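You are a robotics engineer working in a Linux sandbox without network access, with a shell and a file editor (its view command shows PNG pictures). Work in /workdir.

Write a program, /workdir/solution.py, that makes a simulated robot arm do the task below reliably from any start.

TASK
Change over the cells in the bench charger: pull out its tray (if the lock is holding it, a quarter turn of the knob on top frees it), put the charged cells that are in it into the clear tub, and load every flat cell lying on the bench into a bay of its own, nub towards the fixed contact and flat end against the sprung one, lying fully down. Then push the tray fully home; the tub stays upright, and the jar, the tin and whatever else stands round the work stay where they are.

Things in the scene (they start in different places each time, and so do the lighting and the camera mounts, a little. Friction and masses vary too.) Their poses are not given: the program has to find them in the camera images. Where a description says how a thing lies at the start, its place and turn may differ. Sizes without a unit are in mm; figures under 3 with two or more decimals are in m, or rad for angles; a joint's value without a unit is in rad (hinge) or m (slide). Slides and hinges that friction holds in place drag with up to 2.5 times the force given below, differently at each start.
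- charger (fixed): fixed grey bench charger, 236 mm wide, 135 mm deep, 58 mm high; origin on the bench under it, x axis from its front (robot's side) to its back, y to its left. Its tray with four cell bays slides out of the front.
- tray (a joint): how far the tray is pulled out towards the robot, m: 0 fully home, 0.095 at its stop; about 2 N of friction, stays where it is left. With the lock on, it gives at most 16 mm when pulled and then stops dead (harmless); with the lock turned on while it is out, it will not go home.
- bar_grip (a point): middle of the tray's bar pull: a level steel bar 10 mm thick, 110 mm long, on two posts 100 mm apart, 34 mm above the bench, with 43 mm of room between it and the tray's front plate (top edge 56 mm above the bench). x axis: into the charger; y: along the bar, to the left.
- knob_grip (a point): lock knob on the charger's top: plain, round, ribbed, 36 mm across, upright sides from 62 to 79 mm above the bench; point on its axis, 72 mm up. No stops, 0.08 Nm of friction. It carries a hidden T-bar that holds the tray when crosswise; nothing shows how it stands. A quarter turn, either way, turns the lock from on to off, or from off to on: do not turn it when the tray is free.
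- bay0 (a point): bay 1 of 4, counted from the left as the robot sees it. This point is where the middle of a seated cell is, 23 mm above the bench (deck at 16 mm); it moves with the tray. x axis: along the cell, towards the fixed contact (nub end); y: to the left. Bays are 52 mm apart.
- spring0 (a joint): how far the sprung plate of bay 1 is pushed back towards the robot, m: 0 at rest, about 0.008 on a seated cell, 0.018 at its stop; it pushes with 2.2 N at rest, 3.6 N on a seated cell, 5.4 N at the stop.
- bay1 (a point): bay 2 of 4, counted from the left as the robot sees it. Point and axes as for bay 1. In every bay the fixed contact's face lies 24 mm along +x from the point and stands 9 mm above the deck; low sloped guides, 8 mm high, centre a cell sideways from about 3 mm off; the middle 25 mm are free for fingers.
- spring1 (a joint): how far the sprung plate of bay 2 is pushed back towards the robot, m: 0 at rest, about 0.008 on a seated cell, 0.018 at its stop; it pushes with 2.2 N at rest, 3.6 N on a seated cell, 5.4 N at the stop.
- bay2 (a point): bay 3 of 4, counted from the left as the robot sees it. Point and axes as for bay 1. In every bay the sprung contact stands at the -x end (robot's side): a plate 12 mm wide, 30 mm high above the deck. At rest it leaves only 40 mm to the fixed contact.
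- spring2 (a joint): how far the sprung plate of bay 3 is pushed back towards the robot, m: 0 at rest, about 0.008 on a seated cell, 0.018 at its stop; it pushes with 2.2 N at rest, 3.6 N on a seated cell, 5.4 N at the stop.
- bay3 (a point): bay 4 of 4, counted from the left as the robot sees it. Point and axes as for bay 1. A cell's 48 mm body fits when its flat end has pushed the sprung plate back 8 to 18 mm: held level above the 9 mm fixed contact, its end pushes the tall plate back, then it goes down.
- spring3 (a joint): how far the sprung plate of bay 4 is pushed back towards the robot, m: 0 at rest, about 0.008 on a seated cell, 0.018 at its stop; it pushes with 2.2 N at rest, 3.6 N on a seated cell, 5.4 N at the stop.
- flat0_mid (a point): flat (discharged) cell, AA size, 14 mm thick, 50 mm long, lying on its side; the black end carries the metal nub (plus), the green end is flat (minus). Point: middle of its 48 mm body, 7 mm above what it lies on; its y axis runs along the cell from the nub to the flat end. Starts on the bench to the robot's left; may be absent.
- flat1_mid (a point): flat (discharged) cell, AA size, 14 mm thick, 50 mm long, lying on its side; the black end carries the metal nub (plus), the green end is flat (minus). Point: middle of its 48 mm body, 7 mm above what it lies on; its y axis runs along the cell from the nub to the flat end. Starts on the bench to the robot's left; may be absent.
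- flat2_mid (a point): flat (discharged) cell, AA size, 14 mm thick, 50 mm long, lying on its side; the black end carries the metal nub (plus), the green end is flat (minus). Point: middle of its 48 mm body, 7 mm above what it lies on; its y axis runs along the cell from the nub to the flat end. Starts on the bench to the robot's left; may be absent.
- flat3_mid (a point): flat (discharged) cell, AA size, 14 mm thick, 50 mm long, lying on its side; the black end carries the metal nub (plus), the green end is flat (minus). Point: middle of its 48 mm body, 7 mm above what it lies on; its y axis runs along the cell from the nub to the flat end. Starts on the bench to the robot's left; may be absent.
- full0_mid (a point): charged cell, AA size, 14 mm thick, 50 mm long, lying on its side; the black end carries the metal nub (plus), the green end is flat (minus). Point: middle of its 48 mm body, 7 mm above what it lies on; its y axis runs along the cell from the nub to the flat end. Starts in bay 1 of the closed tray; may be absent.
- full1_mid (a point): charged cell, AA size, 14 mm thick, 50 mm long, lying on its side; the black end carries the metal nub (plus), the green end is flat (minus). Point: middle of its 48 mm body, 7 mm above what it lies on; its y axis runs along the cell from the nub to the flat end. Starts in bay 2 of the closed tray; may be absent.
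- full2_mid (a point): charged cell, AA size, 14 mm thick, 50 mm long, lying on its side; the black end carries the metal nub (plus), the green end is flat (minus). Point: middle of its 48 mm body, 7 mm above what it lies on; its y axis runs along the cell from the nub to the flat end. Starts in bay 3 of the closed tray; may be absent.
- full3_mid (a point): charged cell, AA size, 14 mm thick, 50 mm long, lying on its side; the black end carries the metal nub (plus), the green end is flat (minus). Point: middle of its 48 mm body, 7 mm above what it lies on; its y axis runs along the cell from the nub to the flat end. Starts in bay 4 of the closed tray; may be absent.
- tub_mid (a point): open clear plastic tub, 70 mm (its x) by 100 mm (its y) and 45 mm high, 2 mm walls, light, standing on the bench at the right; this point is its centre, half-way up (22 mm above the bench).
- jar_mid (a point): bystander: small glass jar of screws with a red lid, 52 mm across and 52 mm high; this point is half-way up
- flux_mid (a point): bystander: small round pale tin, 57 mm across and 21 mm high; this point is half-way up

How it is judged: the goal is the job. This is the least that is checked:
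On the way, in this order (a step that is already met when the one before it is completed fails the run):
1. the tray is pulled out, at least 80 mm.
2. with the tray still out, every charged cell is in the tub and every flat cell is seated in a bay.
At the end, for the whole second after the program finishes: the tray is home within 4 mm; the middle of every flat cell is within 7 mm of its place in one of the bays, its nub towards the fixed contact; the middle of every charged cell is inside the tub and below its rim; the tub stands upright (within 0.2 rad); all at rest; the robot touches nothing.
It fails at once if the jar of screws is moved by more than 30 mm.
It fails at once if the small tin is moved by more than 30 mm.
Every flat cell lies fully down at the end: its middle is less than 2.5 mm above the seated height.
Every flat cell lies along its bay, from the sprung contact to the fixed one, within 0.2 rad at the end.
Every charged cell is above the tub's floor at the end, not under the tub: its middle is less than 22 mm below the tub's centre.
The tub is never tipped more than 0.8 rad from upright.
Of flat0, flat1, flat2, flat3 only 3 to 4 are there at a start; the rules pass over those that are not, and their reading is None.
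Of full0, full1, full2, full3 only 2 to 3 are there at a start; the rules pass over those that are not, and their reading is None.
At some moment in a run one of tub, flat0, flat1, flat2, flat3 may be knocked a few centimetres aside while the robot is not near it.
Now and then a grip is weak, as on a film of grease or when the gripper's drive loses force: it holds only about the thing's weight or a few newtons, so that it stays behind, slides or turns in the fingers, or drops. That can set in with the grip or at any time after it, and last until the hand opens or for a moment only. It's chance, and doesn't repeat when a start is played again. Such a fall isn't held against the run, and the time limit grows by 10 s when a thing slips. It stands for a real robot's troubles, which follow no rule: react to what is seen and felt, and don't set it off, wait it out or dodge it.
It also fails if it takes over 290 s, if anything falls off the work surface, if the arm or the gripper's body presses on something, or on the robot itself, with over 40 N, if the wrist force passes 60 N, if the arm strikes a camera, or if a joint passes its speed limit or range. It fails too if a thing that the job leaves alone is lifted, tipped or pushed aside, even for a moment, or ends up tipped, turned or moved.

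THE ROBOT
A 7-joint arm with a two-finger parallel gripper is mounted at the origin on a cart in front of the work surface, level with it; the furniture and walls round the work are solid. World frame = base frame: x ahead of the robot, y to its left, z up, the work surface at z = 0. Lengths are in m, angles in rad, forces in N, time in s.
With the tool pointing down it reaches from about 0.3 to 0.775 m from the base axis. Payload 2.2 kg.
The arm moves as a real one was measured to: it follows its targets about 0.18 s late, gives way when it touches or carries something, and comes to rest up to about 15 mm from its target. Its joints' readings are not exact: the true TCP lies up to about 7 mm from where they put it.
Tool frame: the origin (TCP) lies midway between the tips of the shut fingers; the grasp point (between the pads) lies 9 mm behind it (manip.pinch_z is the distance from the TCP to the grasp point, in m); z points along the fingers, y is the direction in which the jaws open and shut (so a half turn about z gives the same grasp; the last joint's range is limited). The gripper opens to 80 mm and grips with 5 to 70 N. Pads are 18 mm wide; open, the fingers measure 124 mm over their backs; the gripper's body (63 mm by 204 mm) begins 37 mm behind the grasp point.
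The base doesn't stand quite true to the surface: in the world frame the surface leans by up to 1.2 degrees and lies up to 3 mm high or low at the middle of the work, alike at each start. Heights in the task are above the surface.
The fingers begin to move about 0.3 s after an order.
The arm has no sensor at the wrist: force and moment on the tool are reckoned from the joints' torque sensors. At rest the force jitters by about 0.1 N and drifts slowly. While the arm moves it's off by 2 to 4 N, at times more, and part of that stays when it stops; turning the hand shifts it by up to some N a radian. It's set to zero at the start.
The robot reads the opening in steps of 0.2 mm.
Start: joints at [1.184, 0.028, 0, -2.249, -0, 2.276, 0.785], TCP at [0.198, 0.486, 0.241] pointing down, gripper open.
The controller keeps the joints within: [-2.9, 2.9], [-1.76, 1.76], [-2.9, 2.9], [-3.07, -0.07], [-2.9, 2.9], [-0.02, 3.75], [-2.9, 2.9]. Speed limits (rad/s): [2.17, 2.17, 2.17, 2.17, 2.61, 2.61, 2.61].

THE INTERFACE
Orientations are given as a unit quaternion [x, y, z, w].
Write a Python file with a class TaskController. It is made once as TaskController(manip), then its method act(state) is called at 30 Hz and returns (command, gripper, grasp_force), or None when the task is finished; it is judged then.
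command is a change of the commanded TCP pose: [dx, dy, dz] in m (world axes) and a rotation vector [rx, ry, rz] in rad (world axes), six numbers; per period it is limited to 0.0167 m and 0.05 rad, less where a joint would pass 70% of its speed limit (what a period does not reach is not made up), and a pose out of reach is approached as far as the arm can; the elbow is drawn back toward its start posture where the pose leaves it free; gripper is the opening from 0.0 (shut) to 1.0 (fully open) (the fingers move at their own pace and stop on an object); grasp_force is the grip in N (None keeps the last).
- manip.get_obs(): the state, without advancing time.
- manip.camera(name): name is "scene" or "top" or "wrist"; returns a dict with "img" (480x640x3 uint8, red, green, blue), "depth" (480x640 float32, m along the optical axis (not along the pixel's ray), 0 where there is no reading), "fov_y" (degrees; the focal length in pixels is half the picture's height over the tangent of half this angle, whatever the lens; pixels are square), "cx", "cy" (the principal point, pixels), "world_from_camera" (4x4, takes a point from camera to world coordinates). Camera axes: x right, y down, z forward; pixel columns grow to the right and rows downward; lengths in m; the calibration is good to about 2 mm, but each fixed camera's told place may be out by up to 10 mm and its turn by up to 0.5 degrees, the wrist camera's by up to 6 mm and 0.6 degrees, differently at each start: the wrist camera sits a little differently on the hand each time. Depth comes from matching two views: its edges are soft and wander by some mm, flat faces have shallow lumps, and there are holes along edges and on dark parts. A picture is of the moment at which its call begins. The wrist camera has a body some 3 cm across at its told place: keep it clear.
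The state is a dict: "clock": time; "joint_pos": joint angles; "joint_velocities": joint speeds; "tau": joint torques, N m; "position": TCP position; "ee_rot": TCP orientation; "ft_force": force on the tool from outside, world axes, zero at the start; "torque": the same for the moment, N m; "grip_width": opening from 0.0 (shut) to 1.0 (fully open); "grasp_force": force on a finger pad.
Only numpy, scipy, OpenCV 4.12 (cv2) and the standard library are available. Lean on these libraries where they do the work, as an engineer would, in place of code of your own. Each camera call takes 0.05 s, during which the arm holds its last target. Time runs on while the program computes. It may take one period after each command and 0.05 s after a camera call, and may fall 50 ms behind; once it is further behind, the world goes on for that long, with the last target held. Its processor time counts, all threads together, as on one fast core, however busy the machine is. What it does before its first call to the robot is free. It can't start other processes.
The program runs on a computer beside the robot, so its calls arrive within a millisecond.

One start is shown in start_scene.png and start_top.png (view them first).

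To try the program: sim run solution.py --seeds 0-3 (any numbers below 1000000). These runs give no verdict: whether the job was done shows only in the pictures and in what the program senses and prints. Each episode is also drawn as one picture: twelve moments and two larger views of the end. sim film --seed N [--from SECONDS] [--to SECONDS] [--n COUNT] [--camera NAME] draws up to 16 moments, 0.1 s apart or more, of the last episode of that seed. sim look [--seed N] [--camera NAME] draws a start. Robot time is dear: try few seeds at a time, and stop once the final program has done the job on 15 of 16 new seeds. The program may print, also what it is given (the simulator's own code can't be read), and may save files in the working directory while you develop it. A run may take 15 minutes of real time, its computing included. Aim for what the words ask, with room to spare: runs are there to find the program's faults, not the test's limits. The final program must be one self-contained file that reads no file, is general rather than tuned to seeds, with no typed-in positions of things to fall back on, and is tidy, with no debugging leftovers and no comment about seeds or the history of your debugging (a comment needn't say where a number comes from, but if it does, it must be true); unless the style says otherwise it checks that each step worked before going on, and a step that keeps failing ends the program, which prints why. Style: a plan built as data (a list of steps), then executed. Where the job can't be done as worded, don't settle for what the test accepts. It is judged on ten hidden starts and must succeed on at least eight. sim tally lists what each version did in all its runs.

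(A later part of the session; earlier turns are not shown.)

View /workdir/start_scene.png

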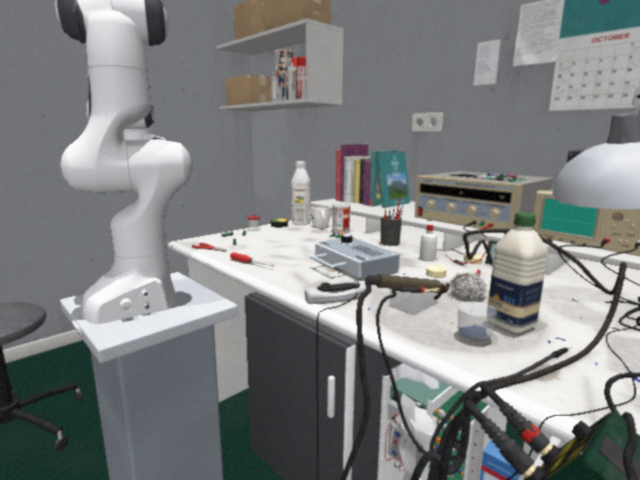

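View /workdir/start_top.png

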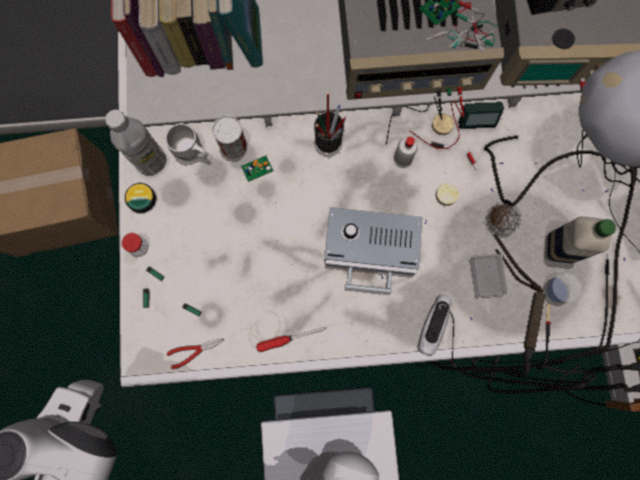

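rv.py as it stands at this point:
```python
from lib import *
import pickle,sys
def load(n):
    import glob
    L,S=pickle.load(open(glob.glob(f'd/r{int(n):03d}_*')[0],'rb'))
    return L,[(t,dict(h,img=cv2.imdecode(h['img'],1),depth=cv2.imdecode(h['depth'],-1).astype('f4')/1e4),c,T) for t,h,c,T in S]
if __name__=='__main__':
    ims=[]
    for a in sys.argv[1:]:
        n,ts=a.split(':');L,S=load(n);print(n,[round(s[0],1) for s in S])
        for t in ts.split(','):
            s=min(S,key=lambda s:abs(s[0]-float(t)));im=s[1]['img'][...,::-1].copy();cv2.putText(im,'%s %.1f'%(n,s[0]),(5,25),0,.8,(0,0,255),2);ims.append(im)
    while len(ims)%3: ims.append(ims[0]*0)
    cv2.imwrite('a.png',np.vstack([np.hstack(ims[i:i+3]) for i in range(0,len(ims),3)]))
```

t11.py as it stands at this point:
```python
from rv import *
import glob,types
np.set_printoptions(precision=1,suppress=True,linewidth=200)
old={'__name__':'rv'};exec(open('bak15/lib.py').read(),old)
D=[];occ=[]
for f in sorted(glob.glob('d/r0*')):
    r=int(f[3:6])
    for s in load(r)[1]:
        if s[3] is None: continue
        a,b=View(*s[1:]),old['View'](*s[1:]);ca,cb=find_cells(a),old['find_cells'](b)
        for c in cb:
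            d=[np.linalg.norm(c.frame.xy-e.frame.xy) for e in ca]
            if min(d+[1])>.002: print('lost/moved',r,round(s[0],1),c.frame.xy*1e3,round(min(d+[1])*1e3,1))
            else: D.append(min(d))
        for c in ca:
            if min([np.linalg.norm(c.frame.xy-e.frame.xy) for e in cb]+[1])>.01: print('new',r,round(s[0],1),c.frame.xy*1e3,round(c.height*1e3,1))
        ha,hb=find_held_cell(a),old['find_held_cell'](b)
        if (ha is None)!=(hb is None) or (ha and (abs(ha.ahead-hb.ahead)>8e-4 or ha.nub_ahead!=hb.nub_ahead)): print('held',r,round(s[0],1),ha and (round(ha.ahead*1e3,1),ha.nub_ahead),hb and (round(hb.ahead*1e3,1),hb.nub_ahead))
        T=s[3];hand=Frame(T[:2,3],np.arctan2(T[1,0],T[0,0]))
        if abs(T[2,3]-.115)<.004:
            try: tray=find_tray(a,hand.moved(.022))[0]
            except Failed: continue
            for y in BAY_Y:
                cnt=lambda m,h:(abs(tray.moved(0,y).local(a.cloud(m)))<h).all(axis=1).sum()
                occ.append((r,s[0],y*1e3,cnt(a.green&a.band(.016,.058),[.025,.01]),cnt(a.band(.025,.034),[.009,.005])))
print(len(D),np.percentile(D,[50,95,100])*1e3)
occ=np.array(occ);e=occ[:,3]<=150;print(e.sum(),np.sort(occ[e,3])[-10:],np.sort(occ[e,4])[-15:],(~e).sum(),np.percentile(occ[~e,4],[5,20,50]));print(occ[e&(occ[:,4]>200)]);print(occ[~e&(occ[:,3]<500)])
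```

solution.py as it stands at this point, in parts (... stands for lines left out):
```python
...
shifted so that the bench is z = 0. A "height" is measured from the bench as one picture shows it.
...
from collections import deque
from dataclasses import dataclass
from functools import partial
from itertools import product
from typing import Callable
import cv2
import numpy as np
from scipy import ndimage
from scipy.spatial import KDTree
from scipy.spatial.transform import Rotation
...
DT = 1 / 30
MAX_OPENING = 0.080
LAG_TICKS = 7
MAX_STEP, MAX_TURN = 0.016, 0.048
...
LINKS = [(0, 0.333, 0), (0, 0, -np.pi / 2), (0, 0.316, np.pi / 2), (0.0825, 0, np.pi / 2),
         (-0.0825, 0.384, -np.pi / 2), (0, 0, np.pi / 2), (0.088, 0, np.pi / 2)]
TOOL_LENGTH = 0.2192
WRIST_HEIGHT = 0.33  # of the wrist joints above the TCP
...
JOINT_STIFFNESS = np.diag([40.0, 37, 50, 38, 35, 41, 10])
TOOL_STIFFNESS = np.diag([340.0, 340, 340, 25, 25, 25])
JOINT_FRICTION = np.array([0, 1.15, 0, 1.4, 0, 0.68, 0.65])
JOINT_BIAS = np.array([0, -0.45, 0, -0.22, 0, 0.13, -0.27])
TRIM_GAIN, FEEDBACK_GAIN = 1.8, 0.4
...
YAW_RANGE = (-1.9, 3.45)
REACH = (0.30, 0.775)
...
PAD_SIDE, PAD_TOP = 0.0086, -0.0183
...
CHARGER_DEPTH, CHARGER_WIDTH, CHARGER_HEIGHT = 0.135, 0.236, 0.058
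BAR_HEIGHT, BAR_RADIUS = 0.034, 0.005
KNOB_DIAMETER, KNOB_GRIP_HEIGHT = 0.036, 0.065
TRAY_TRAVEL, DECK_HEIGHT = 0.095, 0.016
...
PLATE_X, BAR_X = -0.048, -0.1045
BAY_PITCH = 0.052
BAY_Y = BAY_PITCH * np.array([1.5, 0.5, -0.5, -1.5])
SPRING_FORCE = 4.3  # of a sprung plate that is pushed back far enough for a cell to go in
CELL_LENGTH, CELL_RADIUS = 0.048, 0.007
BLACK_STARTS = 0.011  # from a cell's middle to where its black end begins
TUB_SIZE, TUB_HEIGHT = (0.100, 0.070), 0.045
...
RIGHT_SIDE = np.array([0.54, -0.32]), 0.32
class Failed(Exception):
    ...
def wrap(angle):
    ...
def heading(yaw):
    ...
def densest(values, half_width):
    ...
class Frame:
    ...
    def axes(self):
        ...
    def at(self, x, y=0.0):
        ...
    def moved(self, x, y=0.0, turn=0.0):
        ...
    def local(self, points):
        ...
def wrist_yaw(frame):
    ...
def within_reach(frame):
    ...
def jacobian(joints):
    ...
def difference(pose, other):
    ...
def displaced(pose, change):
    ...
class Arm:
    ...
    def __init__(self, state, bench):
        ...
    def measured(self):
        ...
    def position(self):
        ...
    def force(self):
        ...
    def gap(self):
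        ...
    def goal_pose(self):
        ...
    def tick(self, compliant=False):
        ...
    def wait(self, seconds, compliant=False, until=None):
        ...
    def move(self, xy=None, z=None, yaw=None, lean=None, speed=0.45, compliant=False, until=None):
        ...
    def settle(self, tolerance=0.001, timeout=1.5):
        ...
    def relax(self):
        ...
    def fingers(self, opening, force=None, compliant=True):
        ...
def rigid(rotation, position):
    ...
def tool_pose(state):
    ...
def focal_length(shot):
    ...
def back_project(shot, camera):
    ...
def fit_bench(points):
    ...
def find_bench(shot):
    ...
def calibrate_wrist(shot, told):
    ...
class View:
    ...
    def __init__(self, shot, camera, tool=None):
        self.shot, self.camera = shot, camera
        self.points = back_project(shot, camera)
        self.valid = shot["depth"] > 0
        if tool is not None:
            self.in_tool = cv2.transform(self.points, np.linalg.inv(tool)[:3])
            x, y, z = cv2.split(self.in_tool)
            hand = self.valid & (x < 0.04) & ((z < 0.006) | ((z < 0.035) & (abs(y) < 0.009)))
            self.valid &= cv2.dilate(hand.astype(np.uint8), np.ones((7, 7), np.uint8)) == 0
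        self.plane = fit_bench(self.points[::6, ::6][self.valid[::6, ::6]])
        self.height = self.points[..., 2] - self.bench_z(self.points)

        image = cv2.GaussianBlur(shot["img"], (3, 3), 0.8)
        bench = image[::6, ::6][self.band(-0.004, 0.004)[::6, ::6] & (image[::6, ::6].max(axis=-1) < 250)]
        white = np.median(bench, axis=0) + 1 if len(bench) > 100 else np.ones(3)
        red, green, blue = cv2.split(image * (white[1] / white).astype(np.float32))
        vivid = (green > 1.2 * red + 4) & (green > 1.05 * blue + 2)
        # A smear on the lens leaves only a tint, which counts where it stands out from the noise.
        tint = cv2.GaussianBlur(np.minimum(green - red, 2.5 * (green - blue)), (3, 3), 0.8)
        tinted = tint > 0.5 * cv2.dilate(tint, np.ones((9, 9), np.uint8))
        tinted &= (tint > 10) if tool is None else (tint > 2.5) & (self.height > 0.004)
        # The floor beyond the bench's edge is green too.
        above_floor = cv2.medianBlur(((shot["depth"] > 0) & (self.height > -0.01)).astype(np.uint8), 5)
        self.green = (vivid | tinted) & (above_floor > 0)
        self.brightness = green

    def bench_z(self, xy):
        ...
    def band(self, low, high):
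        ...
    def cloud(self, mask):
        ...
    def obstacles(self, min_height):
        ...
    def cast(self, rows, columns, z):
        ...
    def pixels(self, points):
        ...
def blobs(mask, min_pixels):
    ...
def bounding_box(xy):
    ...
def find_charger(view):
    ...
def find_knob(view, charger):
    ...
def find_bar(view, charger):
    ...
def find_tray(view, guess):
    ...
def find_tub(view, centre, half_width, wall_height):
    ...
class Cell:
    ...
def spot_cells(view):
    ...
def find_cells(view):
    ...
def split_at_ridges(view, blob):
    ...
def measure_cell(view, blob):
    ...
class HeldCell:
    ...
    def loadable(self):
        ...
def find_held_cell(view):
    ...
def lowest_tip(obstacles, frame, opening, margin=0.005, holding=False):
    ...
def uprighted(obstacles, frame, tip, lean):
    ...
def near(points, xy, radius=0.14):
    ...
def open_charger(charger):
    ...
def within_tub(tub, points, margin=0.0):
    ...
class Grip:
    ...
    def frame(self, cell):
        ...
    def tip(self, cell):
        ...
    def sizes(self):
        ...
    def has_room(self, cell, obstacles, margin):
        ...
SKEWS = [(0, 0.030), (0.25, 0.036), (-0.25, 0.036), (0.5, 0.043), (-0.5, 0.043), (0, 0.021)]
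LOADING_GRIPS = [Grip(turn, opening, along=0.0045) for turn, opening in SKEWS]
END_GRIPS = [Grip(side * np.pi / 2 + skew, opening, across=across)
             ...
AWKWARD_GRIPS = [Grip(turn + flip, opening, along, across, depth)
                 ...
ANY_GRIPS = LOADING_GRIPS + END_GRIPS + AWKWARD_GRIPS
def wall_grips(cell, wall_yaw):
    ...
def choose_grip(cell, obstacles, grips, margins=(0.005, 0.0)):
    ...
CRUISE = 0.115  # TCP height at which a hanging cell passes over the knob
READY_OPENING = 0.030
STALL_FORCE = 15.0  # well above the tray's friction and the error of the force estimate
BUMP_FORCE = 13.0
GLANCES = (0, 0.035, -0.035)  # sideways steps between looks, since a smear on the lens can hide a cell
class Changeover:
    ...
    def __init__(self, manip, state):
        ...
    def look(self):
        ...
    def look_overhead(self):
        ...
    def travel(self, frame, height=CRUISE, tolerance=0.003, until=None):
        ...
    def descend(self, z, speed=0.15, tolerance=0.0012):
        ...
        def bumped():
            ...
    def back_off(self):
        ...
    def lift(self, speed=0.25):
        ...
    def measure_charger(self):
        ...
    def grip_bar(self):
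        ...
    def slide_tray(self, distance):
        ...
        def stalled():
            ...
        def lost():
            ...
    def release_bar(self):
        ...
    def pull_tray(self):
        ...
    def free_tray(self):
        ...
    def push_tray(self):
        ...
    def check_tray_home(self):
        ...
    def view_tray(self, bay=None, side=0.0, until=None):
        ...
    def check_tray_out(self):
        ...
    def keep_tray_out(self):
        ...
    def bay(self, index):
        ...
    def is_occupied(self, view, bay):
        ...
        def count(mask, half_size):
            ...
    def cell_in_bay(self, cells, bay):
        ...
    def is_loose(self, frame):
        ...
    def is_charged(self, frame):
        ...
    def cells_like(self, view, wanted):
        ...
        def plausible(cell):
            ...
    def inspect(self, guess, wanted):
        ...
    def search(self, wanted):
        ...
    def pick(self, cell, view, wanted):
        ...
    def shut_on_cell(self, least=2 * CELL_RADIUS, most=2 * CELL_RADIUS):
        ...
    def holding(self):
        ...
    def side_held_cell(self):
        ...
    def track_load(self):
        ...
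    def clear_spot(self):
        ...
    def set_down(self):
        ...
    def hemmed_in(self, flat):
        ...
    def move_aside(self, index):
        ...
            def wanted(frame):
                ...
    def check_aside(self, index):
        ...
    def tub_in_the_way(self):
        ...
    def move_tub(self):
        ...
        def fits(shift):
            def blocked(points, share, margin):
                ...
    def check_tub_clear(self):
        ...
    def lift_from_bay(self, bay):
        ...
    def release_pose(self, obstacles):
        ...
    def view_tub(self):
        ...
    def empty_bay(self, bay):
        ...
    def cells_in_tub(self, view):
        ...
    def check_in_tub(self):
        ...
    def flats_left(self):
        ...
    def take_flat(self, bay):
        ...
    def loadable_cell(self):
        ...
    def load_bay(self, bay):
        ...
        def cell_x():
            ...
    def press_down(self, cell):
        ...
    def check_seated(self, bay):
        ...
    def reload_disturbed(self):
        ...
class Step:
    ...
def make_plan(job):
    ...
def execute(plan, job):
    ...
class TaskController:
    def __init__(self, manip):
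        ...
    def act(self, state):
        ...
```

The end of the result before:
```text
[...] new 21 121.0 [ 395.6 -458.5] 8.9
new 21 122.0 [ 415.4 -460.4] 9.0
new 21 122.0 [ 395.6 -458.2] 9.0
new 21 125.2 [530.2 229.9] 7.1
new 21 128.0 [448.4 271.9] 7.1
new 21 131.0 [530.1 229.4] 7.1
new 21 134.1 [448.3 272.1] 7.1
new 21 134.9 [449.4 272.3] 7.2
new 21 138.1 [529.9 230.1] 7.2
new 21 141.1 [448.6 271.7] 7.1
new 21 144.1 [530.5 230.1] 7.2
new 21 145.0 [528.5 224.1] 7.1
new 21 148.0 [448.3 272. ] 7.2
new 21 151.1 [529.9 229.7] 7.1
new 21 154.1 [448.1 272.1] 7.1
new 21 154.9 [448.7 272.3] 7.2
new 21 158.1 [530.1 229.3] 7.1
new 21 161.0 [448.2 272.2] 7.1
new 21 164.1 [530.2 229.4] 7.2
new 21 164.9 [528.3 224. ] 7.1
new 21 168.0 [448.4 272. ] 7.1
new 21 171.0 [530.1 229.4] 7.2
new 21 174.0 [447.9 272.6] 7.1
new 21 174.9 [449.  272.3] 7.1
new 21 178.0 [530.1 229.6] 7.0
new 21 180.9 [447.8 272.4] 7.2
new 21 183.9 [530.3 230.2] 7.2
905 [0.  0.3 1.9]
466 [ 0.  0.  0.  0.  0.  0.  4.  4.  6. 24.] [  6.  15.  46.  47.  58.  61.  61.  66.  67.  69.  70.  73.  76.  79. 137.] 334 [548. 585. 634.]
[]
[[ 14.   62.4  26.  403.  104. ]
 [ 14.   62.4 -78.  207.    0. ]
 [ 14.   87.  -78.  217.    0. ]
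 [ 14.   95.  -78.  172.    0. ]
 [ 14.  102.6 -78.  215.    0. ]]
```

```bash
cd /workdir; cat > t12.py <<'E'
from rv import *
old={'__name__':'rv'};exec(open('bak15/lib.py').read(),old)
ims=[]
for r,t in [(11,56.5),(14,93.4),(14,98.8),(16,143.8),(20,28.6),(9,37.5),(4,6.2),(21,125.2),(1,78.2)]:
    s=min(load(r)[1],key=lambda s:abs(s[0]-t));a,b=View(*s[1:]),old['View'](*s[1:]);im=s[1]['img'][...,::-1].copy();im[a.green&~b.green]=(255,0,255);cv2.putText(im,'%s %.1f'%(r,s[0]),(5,25),0,.8,(0,0,255),2);ims.append(im)
cv2.imwrite('a.png',np.vstack([np.hstack(ims[i:i+3]) for i in range(0,len(ims),3)]))
E
python3 t12.py
```

View /workdir/a.png

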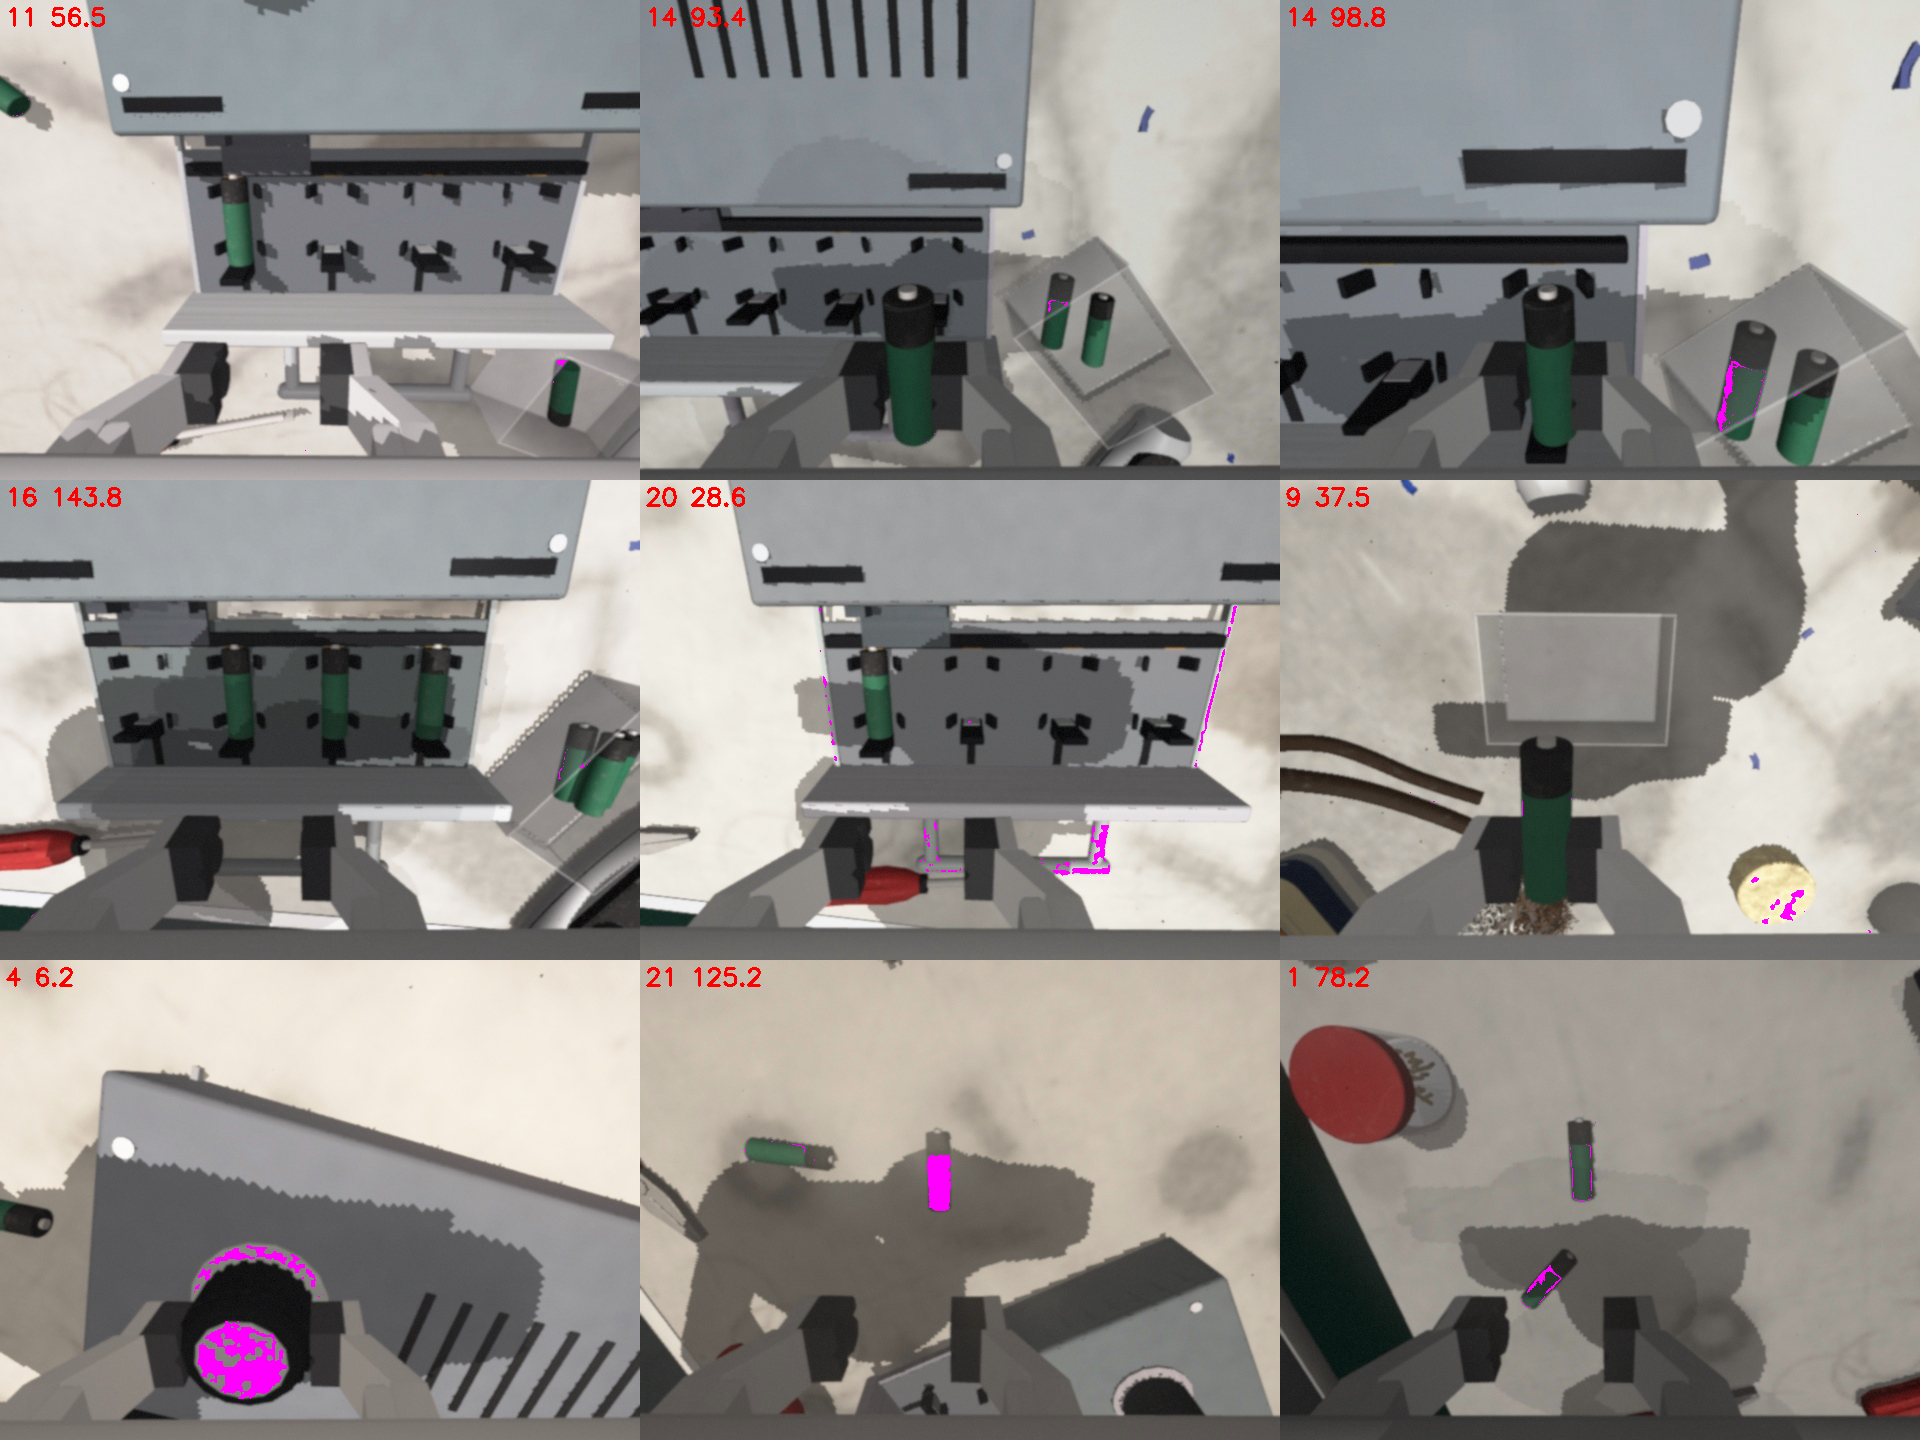

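```bash
cd /workdir; cat > t13.py <<'E'
from rv import *
import glob
np.set_printoptions(precision=3,suppress=True,linewidth=200)
src=open('lib.py').read().replace('        self.brightness = green','        self.brightness = green; self.tint=tint; self.vivid=vivid');m={'__name__':'rv'};exec(src,m)
rows=[]
for f in sorted(glob.glob('d/r0*')):
    r=int(f[3:6])
    for s in load(r)[1]:
        if s[3] is None: continue
        v=m['View'](*s[1:])
        for b in blobs(v.green,150):
            if v.vivid[b].mean()<.3: rows.append((np.percentile(v.tint[b]/(v.brightness[b]+1),90),r,s[0],len(b[0]),np.median(v.brightness[b]),np.median(v.height[b])*1e3,b[0].mean(),b[1].mean()))
rows=np.array(sorted(rows));print(len(rows));print(np.histogram(rows[:,0],np.arange(0,.2,.01))[0]);print(rows[rows[:,0]>.042][:90])
E
python3 t13.py
```

```text
139
[ 0  5 62 21  7  0  1  1  1  4  3  3 14  5  0  0  8  1  0]
[[     0.042     10.        57.95    1238.       231.        20.861     36.924    217.207]
 [     0.044     13.        60.767   1439.       229.        20.942     28.553    336.782]
 [     0.044     10.        40.017    282.       232.        20.936     10.34     244.298]
 [     0.061      3.       172.192    157.       197.        41.979    122.688    432.363]
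 [     0.073     21.        46.433    626.       111.        15.354    215.701    306.312]
 [     0.089      7.        53.433   6210.       220.        20.844     34.014    435.531]
 [     0.09       2.        93.8   171900.       152.        42.356    133.809    320.864]
 [     0.092      2.       102.75  165611.       152.        42.362    128.895    320.692]
 [     0.093      7.        67.233   5117.       228.        20.874     30.179    409.771]
 [     0.098      7.        40.2     6323.       218.        20.819     34.292    434.665]
 [     0.1       21.        56.683    237.       109.        15.579    208.62     310.025]
 [     0.106     21.        45.35     931.       100.        15.277    246.796    306.846]
 [     0.107     21.       125.167   1202.        86.        13.422    221.662    298.806]
 [     0.115     21.       151.067   1244.        88.        13.386    219.673    296.49 ]
 [     0.118     21.        88.967    195.       104.        15.159    204.723    296.451]
 [     0.119     21.       171.033   1218.        87.        13.366    220.715    296.498]
 [     0.121     21.       183.95    1211.        86.        13.41     221.784    296.546]
 [     0.121     21.       121.95    1082.       101.        15.451    220.627    300.282]
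 [     0.121     21.       109.85    1046.       101.        15.468    220.236    300.002]
 [     0.121     21.        98.283   1076.       100.        15.411    223.546    301.657]
 [     0.121     21.       138.05    1200.        87.        13.441    221.503    296.343]
 [     0.123     21.       109.      1058.       101.        15.36     226.104    311.195]
 [     0.123     21.       177.983   1243.        87.        13.348    221.603    296.146]
 [     0.124     21.       164.083   1207.        87.        13.312    221.604    296.532]
 [     0.124     21.       144.967    978.        87.        13.485    219.035    291.392]
 [     0.125     21.        97.633   1083.       100.        15.417    223.395    307.041]
 [     0.125     21.       164.933    978.        87.        13.47     218.316    291.249]
 [     0.126     21.       144.117   1216.        87.        13.418    221.748    296.791]
 [     0.127     21.       158.05    1227.        87.        13.287    222.068    296.379]
 [     0.127     21.       131.033   1199.        88.        13.506    220.641    296.211]
 [     0.131     21.       121.      1066.       100.        15.313    227.27     312.922]
 [     0.135     21.       134.9     1164.        75.        13.531    213.501    289.818]
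 [     0.135     21.       174.867   1172.        75.        13.466    213.04     289.301]
 [     0.135     21.       154.9     1170.        75.        13.538    213.46     289.63 ]
 [     0.137     21.        87.417   1091.        93.        15.316    223.359    297.137]
 [     0.162     21.       127.95    1173.        71.        13.412    222.654    288.003]
 [     0.164     21.       161.033   1175.        72.        13.414    221.463    288.127]
 [     0.164     21.       134.05    1159.        71.        13.39     222.16     288.569]
 [     0.167     21.       180.933   1197.        71.        13.407    222.455    288.016]
 [     0.167     21.       141.067   1142.        72.        13.563    221.289    287.578]
 [     0.168     21.       174.017   1151.        71.        13.362    221.928    286.926]
 [     0.168     21.       167.983   1169.        71.        13.431    221.932    286.381]
 [     0.169     21.       154.05    1195.        71.        13.322    222.266    287.293]
 [     0.172     21.       148.017   1172.        71.        13.463    221.647    286.776]
 [     0.195     21.        55.133    919.        93.        15.223    226.461    336.838]
 [     0.199     21.        60.3      992.        75.        29.584    211.834    311.692]
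 [     0.201     13.       135.067    414.        64.        36.781      7.659    579.614]]
```

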